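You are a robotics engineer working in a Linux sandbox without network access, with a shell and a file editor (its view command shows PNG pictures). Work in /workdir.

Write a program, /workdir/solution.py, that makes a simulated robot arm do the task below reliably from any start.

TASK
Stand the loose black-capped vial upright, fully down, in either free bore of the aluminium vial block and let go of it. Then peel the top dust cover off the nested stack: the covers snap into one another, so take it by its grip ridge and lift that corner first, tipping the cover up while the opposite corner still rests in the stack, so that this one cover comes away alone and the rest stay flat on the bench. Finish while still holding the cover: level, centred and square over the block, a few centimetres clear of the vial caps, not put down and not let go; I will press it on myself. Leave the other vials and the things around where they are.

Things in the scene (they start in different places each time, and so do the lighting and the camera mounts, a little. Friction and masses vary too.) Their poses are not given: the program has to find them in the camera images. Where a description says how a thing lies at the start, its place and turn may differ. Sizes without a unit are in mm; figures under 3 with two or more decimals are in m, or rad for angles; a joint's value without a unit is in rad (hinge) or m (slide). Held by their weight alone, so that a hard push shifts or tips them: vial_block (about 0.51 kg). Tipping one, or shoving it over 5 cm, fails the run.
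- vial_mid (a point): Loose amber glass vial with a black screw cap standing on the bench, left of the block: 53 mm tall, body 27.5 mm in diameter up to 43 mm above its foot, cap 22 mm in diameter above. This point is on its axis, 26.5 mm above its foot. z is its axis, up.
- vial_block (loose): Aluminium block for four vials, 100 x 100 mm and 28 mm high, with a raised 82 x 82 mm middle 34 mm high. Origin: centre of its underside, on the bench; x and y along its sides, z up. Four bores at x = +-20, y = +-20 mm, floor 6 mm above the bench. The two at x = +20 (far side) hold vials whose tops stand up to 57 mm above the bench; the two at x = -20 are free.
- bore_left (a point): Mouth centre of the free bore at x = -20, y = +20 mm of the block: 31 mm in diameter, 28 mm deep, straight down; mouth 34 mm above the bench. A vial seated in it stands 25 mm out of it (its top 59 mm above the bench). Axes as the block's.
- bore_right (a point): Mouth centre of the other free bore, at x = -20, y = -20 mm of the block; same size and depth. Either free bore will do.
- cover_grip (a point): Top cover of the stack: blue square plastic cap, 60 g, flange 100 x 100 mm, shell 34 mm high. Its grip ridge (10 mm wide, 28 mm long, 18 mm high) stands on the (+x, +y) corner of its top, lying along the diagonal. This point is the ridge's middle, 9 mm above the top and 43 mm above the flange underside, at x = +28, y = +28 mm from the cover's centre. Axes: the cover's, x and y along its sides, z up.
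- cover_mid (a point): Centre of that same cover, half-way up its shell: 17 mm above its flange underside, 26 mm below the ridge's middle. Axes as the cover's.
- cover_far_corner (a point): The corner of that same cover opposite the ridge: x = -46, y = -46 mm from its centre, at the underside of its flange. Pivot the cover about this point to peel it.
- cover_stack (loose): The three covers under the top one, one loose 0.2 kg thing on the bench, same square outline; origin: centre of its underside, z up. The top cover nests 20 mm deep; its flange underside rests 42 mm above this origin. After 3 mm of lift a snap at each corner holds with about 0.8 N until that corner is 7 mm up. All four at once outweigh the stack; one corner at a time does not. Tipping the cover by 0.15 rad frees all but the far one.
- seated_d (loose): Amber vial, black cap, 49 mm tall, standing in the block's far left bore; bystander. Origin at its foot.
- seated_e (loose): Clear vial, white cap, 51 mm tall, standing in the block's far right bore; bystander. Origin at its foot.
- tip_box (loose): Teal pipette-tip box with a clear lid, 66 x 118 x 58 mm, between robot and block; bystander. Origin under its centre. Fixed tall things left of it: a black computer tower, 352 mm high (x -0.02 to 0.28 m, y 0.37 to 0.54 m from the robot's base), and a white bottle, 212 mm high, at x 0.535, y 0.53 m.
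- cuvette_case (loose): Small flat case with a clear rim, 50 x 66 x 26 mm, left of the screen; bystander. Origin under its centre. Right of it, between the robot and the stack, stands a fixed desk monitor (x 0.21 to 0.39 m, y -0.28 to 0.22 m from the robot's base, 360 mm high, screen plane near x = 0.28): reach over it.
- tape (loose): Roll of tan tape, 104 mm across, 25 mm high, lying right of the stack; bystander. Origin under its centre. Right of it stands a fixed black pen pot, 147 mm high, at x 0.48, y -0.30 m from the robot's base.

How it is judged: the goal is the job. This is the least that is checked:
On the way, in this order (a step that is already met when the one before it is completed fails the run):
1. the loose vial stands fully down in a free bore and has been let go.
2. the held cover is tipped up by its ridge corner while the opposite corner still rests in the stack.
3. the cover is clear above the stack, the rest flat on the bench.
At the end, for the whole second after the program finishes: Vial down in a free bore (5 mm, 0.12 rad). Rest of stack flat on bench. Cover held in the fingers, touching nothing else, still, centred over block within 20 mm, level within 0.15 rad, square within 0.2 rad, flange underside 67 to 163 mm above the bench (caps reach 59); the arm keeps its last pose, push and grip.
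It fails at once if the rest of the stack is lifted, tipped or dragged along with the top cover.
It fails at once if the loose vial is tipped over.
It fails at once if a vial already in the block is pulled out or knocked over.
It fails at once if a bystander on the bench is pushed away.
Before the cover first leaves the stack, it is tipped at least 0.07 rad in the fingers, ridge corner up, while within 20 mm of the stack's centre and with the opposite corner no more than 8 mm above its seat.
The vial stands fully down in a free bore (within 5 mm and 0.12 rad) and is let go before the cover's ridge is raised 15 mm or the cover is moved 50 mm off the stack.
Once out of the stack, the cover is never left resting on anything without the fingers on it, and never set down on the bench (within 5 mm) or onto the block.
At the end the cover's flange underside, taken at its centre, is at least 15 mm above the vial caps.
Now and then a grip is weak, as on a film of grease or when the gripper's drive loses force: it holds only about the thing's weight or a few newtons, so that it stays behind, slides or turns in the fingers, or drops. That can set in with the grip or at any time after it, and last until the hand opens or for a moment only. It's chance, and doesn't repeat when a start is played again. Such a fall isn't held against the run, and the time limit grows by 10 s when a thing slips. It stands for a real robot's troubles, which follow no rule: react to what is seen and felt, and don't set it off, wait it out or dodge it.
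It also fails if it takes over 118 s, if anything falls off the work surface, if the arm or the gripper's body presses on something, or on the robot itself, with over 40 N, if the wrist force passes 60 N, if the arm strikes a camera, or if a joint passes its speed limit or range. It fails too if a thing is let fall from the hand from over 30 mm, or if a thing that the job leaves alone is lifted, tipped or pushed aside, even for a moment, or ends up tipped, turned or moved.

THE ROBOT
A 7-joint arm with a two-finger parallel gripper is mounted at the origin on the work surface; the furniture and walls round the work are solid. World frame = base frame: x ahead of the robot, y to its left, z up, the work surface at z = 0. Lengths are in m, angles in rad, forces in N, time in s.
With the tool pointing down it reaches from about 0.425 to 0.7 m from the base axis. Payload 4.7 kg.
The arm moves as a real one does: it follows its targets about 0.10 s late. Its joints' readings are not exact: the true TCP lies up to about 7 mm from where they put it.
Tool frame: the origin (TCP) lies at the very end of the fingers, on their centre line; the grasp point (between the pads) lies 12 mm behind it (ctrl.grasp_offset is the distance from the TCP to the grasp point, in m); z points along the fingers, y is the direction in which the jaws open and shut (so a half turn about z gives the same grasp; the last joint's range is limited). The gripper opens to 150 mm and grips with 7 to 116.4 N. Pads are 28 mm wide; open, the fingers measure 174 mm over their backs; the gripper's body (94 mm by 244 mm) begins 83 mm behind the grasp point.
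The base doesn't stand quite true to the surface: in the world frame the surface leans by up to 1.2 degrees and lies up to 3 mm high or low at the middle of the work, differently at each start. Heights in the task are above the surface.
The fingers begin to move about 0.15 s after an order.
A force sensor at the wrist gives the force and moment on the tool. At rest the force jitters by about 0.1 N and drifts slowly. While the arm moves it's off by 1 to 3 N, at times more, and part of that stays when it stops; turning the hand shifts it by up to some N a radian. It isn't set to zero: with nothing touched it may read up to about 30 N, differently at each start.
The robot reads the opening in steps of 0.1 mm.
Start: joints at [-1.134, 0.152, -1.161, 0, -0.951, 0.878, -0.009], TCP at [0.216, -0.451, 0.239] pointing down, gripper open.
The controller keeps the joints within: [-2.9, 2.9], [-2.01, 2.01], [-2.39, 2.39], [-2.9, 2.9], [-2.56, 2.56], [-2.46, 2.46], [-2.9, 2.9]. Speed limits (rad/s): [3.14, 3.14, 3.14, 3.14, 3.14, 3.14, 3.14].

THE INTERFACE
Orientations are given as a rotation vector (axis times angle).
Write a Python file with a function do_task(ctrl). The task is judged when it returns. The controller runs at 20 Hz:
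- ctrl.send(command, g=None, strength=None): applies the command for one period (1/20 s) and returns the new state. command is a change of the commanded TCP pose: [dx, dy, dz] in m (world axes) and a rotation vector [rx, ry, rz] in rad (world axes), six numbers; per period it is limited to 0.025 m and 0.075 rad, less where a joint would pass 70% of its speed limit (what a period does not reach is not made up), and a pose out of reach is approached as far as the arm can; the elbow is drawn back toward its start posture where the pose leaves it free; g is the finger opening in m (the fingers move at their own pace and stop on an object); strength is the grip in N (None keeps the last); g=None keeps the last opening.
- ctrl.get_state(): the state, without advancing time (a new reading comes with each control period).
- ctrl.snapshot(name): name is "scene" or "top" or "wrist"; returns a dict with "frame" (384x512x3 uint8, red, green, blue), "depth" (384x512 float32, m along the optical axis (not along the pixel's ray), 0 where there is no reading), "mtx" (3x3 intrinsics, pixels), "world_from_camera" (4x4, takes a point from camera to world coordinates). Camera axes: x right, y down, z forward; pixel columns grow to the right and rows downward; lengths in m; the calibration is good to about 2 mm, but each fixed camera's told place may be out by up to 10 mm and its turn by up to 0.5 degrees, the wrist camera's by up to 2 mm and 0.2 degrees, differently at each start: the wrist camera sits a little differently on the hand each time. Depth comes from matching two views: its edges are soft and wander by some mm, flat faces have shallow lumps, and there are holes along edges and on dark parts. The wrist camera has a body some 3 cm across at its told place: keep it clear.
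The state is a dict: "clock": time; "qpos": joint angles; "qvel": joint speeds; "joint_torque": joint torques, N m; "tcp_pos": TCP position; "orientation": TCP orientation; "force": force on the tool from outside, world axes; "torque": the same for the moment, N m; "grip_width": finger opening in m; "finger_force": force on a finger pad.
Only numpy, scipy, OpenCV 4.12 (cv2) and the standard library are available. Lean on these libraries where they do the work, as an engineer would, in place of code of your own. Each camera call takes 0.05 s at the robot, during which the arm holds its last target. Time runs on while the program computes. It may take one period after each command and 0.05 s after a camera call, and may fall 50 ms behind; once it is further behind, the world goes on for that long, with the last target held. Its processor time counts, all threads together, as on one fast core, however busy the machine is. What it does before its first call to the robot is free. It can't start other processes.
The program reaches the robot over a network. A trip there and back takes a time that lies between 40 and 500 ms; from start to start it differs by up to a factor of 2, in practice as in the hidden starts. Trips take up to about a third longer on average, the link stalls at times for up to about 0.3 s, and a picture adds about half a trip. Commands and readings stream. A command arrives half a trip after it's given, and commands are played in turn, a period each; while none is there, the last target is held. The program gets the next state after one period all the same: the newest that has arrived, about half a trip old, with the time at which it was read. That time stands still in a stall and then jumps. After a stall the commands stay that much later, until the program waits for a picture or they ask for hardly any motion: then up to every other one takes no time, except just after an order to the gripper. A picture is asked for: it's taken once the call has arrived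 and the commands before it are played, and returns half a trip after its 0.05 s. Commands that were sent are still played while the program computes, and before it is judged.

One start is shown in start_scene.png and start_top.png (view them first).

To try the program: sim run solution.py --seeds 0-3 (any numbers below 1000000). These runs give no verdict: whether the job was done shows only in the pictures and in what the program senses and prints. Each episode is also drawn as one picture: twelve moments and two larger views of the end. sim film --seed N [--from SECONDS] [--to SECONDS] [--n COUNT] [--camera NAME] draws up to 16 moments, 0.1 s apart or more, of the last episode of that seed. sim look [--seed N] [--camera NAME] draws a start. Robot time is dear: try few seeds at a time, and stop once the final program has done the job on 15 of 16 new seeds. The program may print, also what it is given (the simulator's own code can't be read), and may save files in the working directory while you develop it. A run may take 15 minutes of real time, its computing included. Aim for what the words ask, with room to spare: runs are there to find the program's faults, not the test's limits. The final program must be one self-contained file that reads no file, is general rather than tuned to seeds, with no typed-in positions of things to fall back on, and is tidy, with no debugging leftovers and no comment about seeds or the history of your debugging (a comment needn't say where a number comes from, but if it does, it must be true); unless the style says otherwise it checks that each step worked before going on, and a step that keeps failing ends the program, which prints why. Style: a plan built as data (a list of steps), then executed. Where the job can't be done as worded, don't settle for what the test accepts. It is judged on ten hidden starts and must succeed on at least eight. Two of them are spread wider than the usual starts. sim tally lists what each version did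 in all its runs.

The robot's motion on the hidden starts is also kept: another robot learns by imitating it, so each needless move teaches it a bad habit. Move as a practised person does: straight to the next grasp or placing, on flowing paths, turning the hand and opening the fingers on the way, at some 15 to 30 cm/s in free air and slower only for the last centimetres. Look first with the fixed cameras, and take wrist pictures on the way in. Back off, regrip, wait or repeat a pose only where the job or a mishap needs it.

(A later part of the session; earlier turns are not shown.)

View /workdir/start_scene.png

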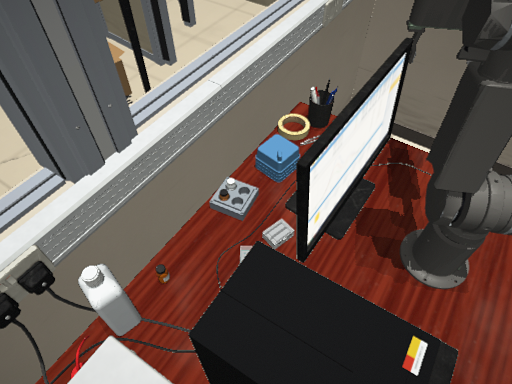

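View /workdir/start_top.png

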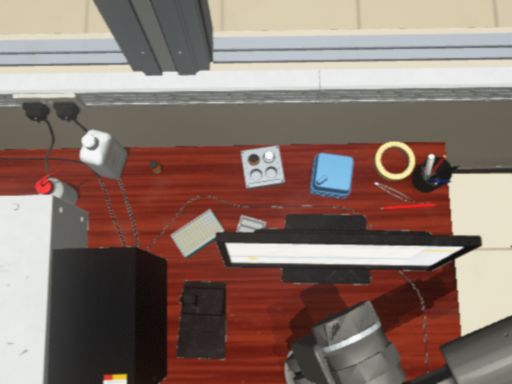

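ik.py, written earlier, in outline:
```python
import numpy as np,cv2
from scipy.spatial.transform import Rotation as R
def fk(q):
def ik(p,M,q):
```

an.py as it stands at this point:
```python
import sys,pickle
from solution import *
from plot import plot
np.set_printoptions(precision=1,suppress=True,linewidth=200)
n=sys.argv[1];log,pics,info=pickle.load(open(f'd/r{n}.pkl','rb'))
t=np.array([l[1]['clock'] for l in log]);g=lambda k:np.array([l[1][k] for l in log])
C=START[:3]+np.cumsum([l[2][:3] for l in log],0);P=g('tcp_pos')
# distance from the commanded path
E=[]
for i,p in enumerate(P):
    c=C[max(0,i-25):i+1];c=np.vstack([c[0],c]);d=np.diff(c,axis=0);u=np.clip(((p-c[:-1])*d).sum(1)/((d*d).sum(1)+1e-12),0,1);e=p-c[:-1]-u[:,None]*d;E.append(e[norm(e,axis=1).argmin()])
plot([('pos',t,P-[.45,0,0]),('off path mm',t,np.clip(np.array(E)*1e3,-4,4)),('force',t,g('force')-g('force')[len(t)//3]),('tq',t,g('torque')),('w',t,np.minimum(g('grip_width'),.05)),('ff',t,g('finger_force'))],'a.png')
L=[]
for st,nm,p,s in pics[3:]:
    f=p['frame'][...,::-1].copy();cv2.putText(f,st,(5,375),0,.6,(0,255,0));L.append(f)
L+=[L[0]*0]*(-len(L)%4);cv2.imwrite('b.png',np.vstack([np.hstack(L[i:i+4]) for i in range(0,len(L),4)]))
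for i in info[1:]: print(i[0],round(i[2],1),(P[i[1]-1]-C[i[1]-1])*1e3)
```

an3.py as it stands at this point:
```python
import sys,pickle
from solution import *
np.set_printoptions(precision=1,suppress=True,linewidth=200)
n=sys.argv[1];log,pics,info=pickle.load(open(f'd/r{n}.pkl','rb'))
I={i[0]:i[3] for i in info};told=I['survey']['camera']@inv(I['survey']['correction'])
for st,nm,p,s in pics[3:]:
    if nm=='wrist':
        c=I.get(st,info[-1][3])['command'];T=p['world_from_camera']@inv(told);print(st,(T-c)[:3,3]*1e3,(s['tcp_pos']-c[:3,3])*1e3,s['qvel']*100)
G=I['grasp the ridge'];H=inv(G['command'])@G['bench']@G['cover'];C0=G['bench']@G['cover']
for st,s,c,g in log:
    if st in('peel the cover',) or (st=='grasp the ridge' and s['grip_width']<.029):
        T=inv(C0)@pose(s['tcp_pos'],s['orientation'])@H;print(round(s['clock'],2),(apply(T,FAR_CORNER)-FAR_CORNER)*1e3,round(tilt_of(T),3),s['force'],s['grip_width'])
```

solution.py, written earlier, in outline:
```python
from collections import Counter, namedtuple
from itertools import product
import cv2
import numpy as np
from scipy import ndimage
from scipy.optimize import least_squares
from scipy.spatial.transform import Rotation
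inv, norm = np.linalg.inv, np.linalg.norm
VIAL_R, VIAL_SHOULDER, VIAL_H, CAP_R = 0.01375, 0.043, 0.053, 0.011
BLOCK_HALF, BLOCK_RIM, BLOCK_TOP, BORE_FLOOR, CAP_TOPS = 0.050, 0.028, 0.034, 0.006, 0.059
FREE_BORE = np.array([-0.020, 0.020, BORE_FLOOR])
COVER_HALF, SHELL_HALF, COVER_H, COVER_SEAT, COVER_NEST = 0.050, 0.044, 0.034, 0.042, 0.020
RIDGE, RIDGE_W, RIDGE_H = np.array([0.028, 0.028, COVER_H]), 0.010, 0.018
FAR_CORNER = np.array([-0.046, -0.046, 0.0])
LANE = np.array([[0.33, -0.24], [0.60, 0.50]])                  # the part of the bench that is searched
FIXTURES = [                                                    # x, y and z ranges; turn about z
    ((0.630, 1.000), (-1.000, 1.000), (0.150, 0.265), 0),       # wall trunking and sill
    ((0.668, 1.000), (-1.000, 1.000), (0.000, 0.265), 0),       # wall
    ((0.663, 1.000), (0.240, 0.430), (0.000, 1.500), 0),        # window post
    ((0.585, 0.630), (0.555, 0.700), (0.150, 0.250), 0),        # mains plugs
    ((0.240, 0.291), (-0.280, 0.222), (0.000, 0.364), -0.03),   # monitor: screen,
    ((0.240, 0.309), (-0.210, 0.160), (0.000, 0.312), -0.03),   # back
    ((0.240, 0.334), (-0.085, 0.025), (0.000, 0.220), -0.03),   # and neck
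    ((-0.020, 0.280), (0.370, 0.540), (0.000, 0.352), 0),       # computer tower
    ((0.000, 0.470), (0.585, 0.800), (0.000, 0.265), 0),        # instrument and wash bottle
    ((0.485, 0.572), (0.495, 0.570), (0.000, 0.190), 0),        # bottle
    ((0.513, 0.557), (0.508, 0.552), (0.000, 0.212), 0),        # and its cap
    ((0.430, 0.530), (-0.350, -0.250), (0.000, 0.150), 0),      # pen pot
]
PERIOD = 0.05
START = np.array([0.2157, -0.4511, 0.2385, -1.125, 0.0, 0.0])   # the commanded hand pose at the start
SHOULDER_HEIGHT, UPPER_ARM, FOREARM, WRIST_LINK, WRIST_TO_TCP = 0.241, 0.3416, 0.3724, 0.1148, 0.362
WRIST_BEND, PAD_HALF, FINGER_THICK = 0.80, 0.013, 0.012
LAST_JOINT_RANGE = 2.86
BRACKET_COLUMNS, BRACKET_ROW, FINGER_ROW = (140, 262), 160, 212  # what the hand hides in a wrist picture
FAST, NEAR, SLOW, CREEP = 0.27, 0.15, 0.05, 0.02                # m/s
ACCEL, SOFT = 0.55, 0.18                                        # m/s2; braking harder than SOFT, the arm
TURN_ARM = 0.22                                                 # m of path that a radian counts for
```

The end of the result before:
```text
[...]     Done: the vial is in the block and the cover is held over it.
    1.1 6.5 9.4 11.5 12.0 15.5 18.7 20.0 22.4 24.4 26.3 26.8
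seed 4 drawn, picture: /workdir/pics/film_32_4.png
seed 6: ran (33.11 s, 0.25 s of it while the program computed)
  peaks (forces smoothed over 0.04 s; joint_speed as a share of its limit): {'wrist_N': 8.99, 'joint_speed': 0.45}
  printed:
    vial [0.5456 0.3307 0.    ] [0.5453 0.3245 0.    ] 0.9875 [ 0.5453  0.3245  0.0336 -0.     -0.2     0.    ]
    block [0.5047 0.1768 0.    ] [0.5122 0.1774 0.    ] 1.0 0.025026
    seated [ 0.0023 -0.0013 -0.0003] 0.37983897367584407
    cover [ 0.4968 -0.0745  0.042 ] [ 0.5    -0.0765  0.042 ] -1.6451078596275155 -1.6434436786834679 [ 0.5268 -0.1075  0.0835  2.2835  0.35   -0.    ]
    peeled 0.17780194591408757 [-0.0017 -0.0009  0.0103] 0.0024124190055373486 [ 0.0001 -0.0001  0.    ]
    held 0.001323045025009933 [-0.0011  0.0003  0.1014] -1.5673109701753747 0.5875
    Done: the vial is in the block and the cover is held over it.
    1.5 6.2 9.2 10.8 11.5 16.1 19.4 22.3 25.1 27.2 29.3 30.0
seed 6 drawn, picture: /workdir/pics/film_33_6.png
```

```bash
cd /workdir; cat > chk.py <<'E'
"""offline audit of a recorded run"""
import sys,pickle
from solution import *
import solution as S
import ik as K
np.set_printoptions(precision=1,suppress=True,linewidth=220)
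for n in sys.argv[1:]:
    log,pics,info=pickle.load(open(f'd/r{n}.pkl','rb'));I={i[0]:i[3] for i in info}
    P={(st,nm):p for st,nm,p,s in pics};out=f'{n}: '
    # stack and block before/after, by the fixed camera that sees them best
    for name,shape0,shape1 in (('stack',STACK_SHAPE,np.vstack([square(.05,-.042,.013),square(.05,-.011,.013),square(.044,.02,.01)])),('block',BLOCK_SHAPE,BLOCK_SHAPE)):
        best=None
        for cam in('top','scene'):
            a,b=Picture(P['survey',cam]),Picture(P['end',cam]);be=a.stand_on_bench();b.T=a.T
            F=rough_cover(a,*lane_heights(a)) if name=='stack' else fit_outline(a,I['look at the block']['block'],shape0,(8,5,3,2))[0]
            G,q=fit_outline(b,F,shape1,(5,3,2))
            if best is None or q>best[0]: best=(q,cam,(G-F)[:2,3]*1e3,wrap(yaw_of(G)-yaw_of(F)))
        out+=f'{name} moved {best[2]} {best[3]:.3f} ({best[1]} {best[0]:.2f}) '
    print(out)
    # clearance to fixtures along the real path
    be=I['look at the block']['bench'];H=np.array([hand_pose(inv(be)@pose(l[1]['tcp_pos'],l[1]['orientation'])) for l in log]);r=Cell([],.03).clearance(H);k=r.argmin()
    Q=np.array([l[1]['qpos'] for l in log]);print(f'   least room {r[k]*1e3:.0f} mm in {log[k][0]}; q7 max {abs(Q[:,6]).max():.2f}')
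    C=START[:3]+np.cumsum([l[2][:3] for l in log],0);A=np.array([l[1]['tcp_pos'] for l in log]);F=np.array([l[1]['force'] for l in log])
    m=np.array([l[0]=='seat the vial' for l in log]);e=np.where(m)[0][-1];z=(A[:,2]-C[e,2])*1e3
    mm=m&(z<29.5)&(z>24);f0=np.median(F[m&(z>30)&(z<34)],0)
    print('   mouth err',((A[mm]-C[e])[:,:2]*1e3).tolist()[:1] and (A[mm]-C[e])[:,:2].mean(0)*1e3,'force in bore',abs(F[m&(z<30)]-f0).max(0),'end',F[e]-f0,f'z {z[e]:.1f}','hover periods',(m&(z>31)&(z<34)).sum())
    for st in('grasp the vial','grasp the ridge'):
        e=[i for i,l in enumerate(log) if l[0]==st][-1];print('  ',st,(A[e]-C[e])*1e3,end='')
    m=np.array([l[0]=='peel the cover' for l in log]);print('  peel force',(F[m]-F[m][0]).min(0),(F[m]-F[m][0]).max(0))
E
python3 chk.py 3 4 6; python3 an.py 6 >/dev/null
```

View /workdir/a.png

View /workdir/b.png

```text
3: stack moved [-1.2 -0. ] -0.002 (scene 0.97) block moved [-0.2  0.2] 0.004 (scene 0.66) 
   least room 22 mm in grasp the vial; q7 max 2.53
   mouth err [-0.2 -0.5] force in bore [0.6 0.6 0.8] end [ 0.   0.1 -0.2] z 1.8 hover periods 11
   grasp the vial [0.3 0.2 0.1]   grasp the ridge [-0.  -0.1  0.1]  peel force [-1.9 -0.8 -1.4] [1.2 0.8 9. ]
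4: stack moved [3.2 2.6] -0.010 (top 0.74) block moved [-0.2 -0.2] 0.015 (scene 0.65) 
   least room 20 mm in grasp the vial; q7 max 1.10
   mouth err [0.4 0.1] force in bore [2.7 0.9 5.3] end [-2.7 -0.9  5.3] z 1.8 hover periods 13
   grasp the vial [ 0.3 -0.2  0.1]   grasp the ridge [ 1.1 -1.1  1.1]  peel force [-2.  -1.8 -7.1] [ 1.1  1.2 11.1]
6: stack moved [-1.2  0.9] 0.005 (top 0.93) block moved [0.2 0.4] -0.002 (scene 0.64) 
   least room 20 mm in look at the cover; q7 max 2.33
   mouth err [-0.6 -0.4] force in bore [0.5 0.6 0.5] end [-0.4  0.1  0.1] z 1.3 hover periods 34
   grasp the vial [0.3 0.5 0.1]   grasp the ridge [ 0.1 -0.1  0. ]  peel force [-0.7 -0.8 -2.2] [1.6 1.4 6.5]
```

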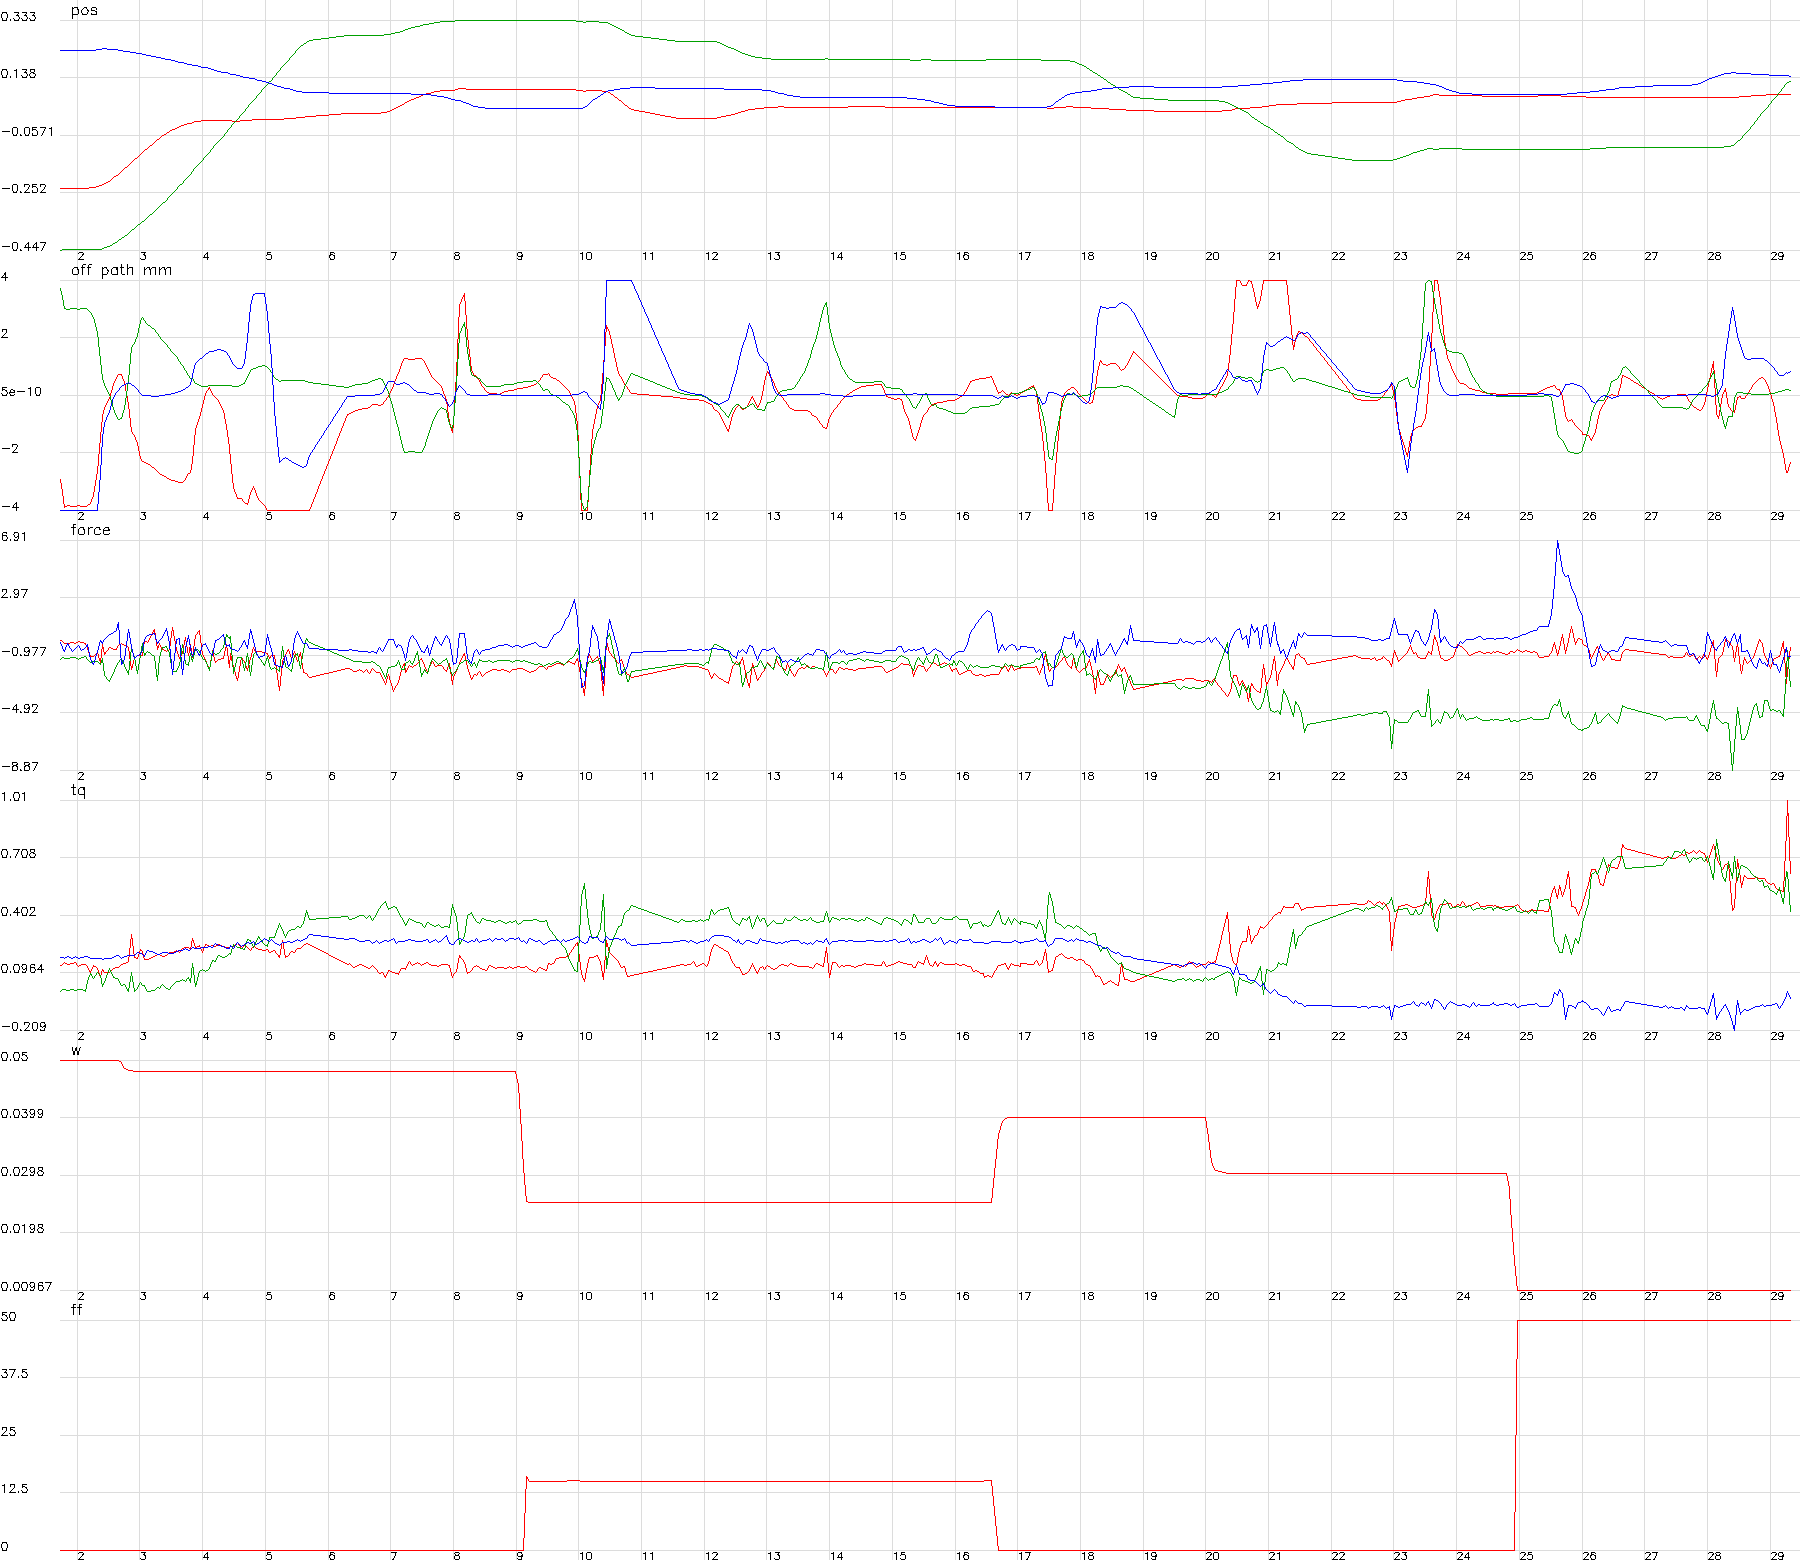

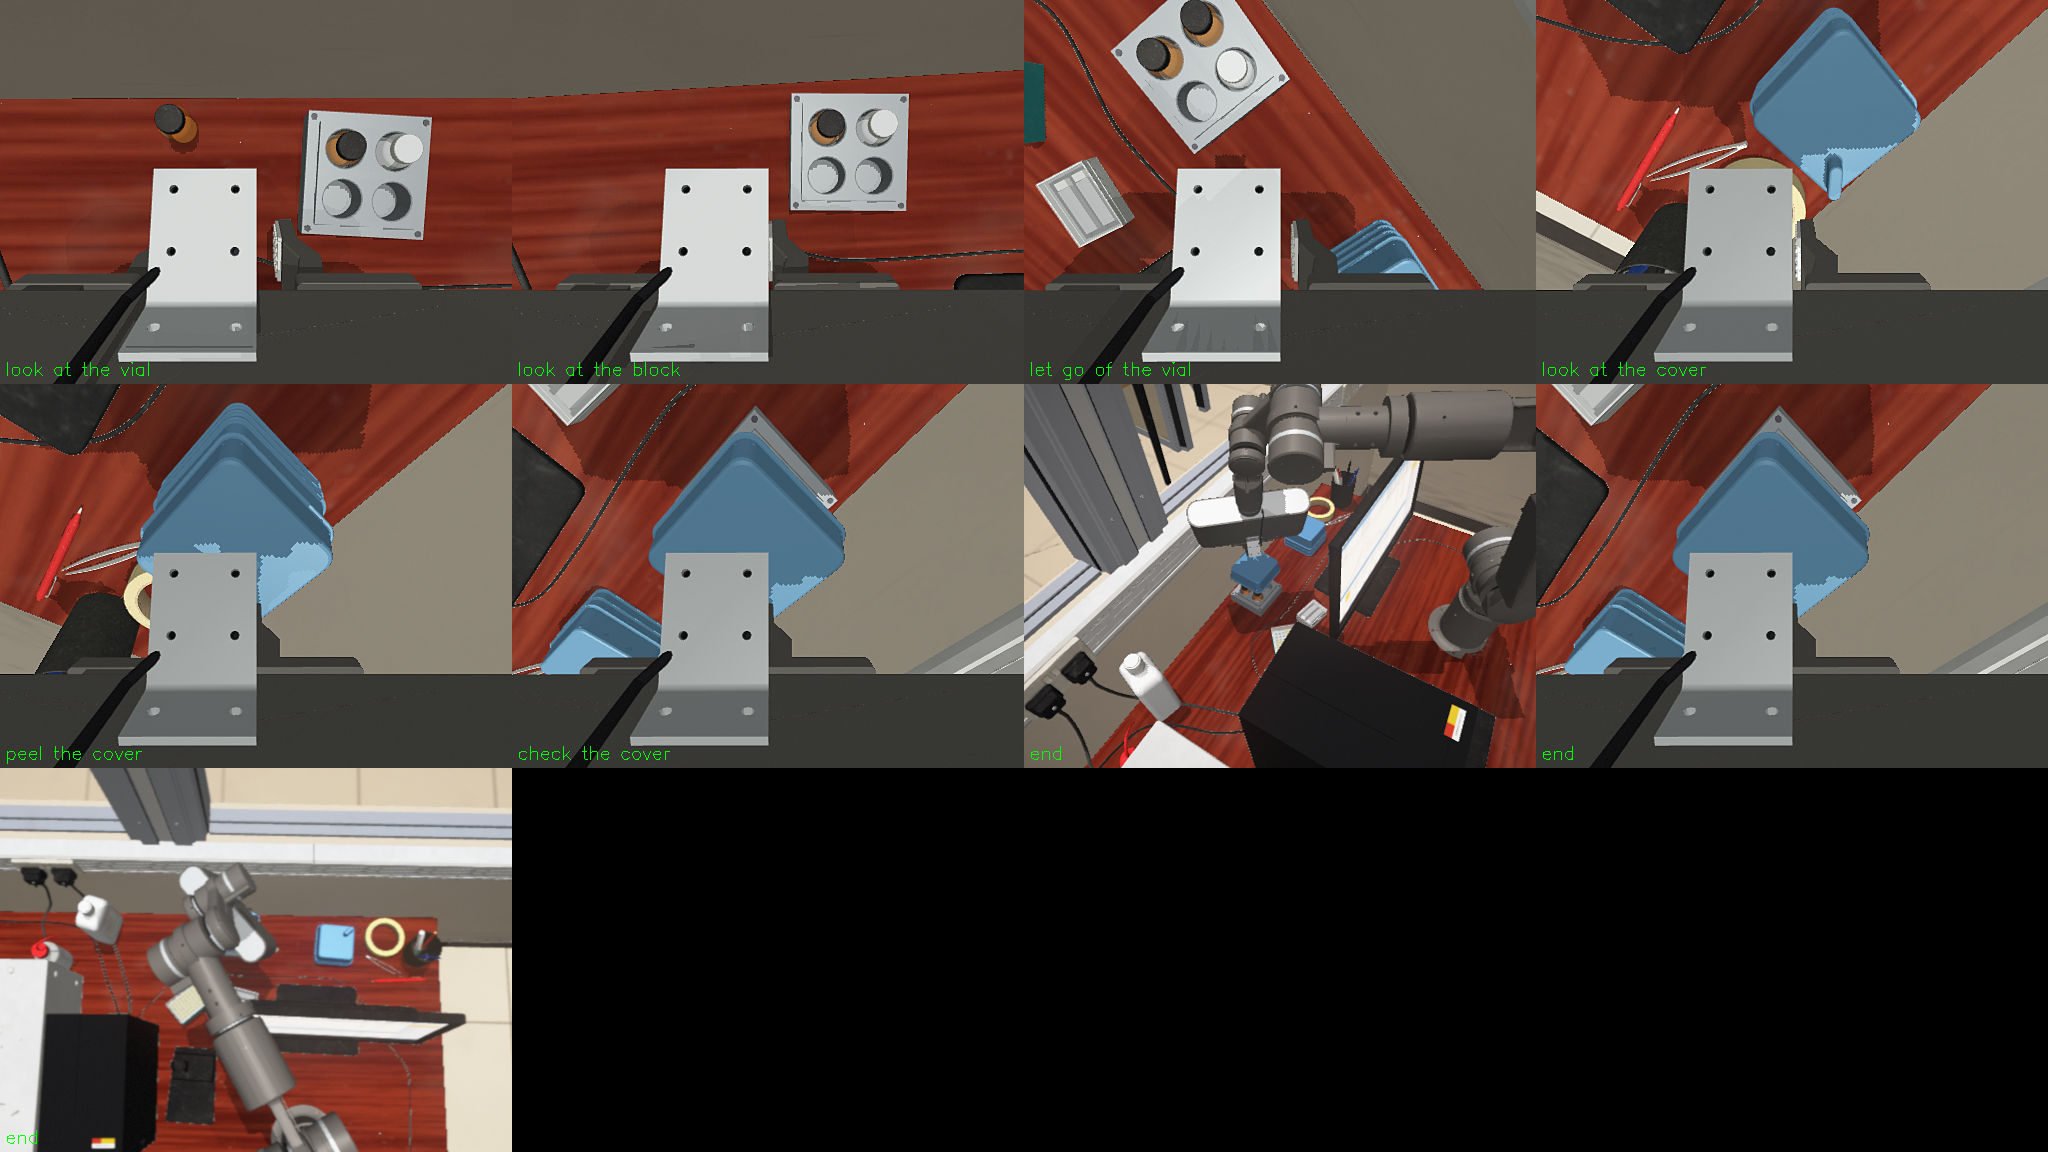

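```bash
cd /workdir; python3 an3.py 4 | tail -n +7; python3 an.py 4 >/dev/null; python3 - <<'E'
import pickle,cv2,numpy as np
L=[]
for n in (3,4,6):
    log,pics,info=pickle.load(open(f'd/r{n}.pkl','rb'));P={(st,nm):p for st,nm,p,s in pics}
    a,b=[P[k,'top']['frame'][130:240,280:440,::-1] for k in('survey','end')]
    L.append(np.hstack([a,b,cv2.absdiff(a,b)]))
cv2.imwrite('c.png',cv2.resize(np.vstack(L),None,fx=4,fy=4))
E
```

View /workdir/a.png

View /workdir/c.png

```text
end [-0.3  0.5  0. ] [-0.2  0.2  0. ] [-0.2 -0.   0.   0.1 -0.1 -0.1  0. ]
22.23 [-0.4  0.7  0.9] 0.001 [-2.8  0.2  5.6] 0.027476999999999998
22.28 [-0.1  0.4  0.9] 0.001 [-4.2  0.7  6.7] 0.019608
22.33 [-1.4  0.8  1.4] 0.003 [ 0.5 -3.   5.3] 0.009804
22.38 [-1.7  1.1  1.3] 0.003 [-1.6 -1.9  6.6] 0.009804
22.44 [-1.8  1.1  1.3] 0.003 [-2.  -1.3  6.5] 0.009804
22.49 [-1.8  1.1  1.4] 0.003 [-2.  -1.5  6.3] 0.009804
22.54 [-1.8  1.1  1.3] 0.003 [-2.  -1.5  6.2] 0.009804
22.59 [-1.8  1.1  1.3] 0.003 [-2.  -1.6  6.3] 0.009804
22.59 [-1.8  1.1  1.3] 0.003 [-2.  -1.6  6.3] 0.009804
22.64 [-1.8  1.1  1.3] 0.003 [-2.  -1.5  6.2] 0.009804
22.73 [-1.8  1.1  1.3] 0.003 [-2.  -1.6  6.3] 0.009804
22.77 [-1.8  1.1  1.3] 0.003 [-2.6 -1.6  9.1] 0.009804
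22.82 [-1.8  1.1  1. ] 0.003 [-3.8 -2.3 15.4] 0.009804
22.88 [-1.7  1.2  0.6] 0.004 [-3.1 -3.  17.6] 0.009804
22.93 [-1.6  1.3  0. ] 0.008 [-3.1 -3.1 15.3] 0.009804
22.93 [-1.6  1.3  0. ] 0.008 [-3.1 -3.1 15.3] 0.009804
22.98 [-1.3  1.4 -0.6] 0.016 [-4.  -3.1 13.1] 0.009804
23.08 [-1.7  0.7 -1.6] 0.034 [-4.  -2.6  8.5] 0.009804
23.13 [-2.3 -0.3 -1.7] 0.042 [-3.4 -0.1  7.1] 0.009804
23.18 [-2.8 -0.6 -1.9] 0.051 [-3.4 -1.2  7. ] 0.009804
23.23 [-3.3 -0.6 -1.9] 0.059 [-3.2 -1.6  7.4] 0.009804
23.27 [-3.8 -0.6 -2. ] 0.066 [-3.  -1.9  7.1] 0.009804
23.3 [-4.1 -0.7 -2. ] 0.072 [-3.4 -1.5  6.8] 0.009804
23.37 [-4.3 -0.8 -2.1] 0.085 [-3.4 -2.1  6. ] 0.009804
23.42 [-4.8 -0.9 -2.3] 0.095 [-3.2 -1.5  5.6] 0.009804
23.49 [-4.4 -1.3 -2.6] 0.11 [-3.  -1.2  5.1] 0.009804
23.53 [-3.6 -1.5 -2.9] 0.119 [-3.6 -1.   4.8] 0.009804
23.58 [-3.7 -1.6 -3.1] 0.129 [-2.9 -1.4  4.3] 0.009804
23.64 [-3.8 -1.7 -3.2] 0.14 [-2.5 -1.1  3.3] 0.009804
23.68 [-3.9 -1.7 -3.2] 0.147 [-2.7 -1.1  3.4] 0.009804
23.71 [-3.9 -1.7 -3.2] 0.151 [-2.  -1.1  1.7] 0.009804
23.76 [-3.1 -1.7 -2.8] 0.159 [-0.9 -0.7 -0.2] 0.009804
23.77 [-2.6 -1.7 -2.5] 0.162 [-0.9 -0.9 -0.3] 0.009804
23.82 [-1.6 -1.3 -0.8] 0.169 [-1.  -1.4  0.8] 0.009804
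23.93 [-1.1 -1.   4.3] 0.175 [-1.4 -0.7 -0.5] 0.009804
23.98 [-0.9 -0.6  6.4] 0.177 [-2.3 -0.8  0.9] 0.009804
24.03 [-0.8 -0.4  7.8] 0.178 [-1.3 -0.5  1.1] 0.009804
```

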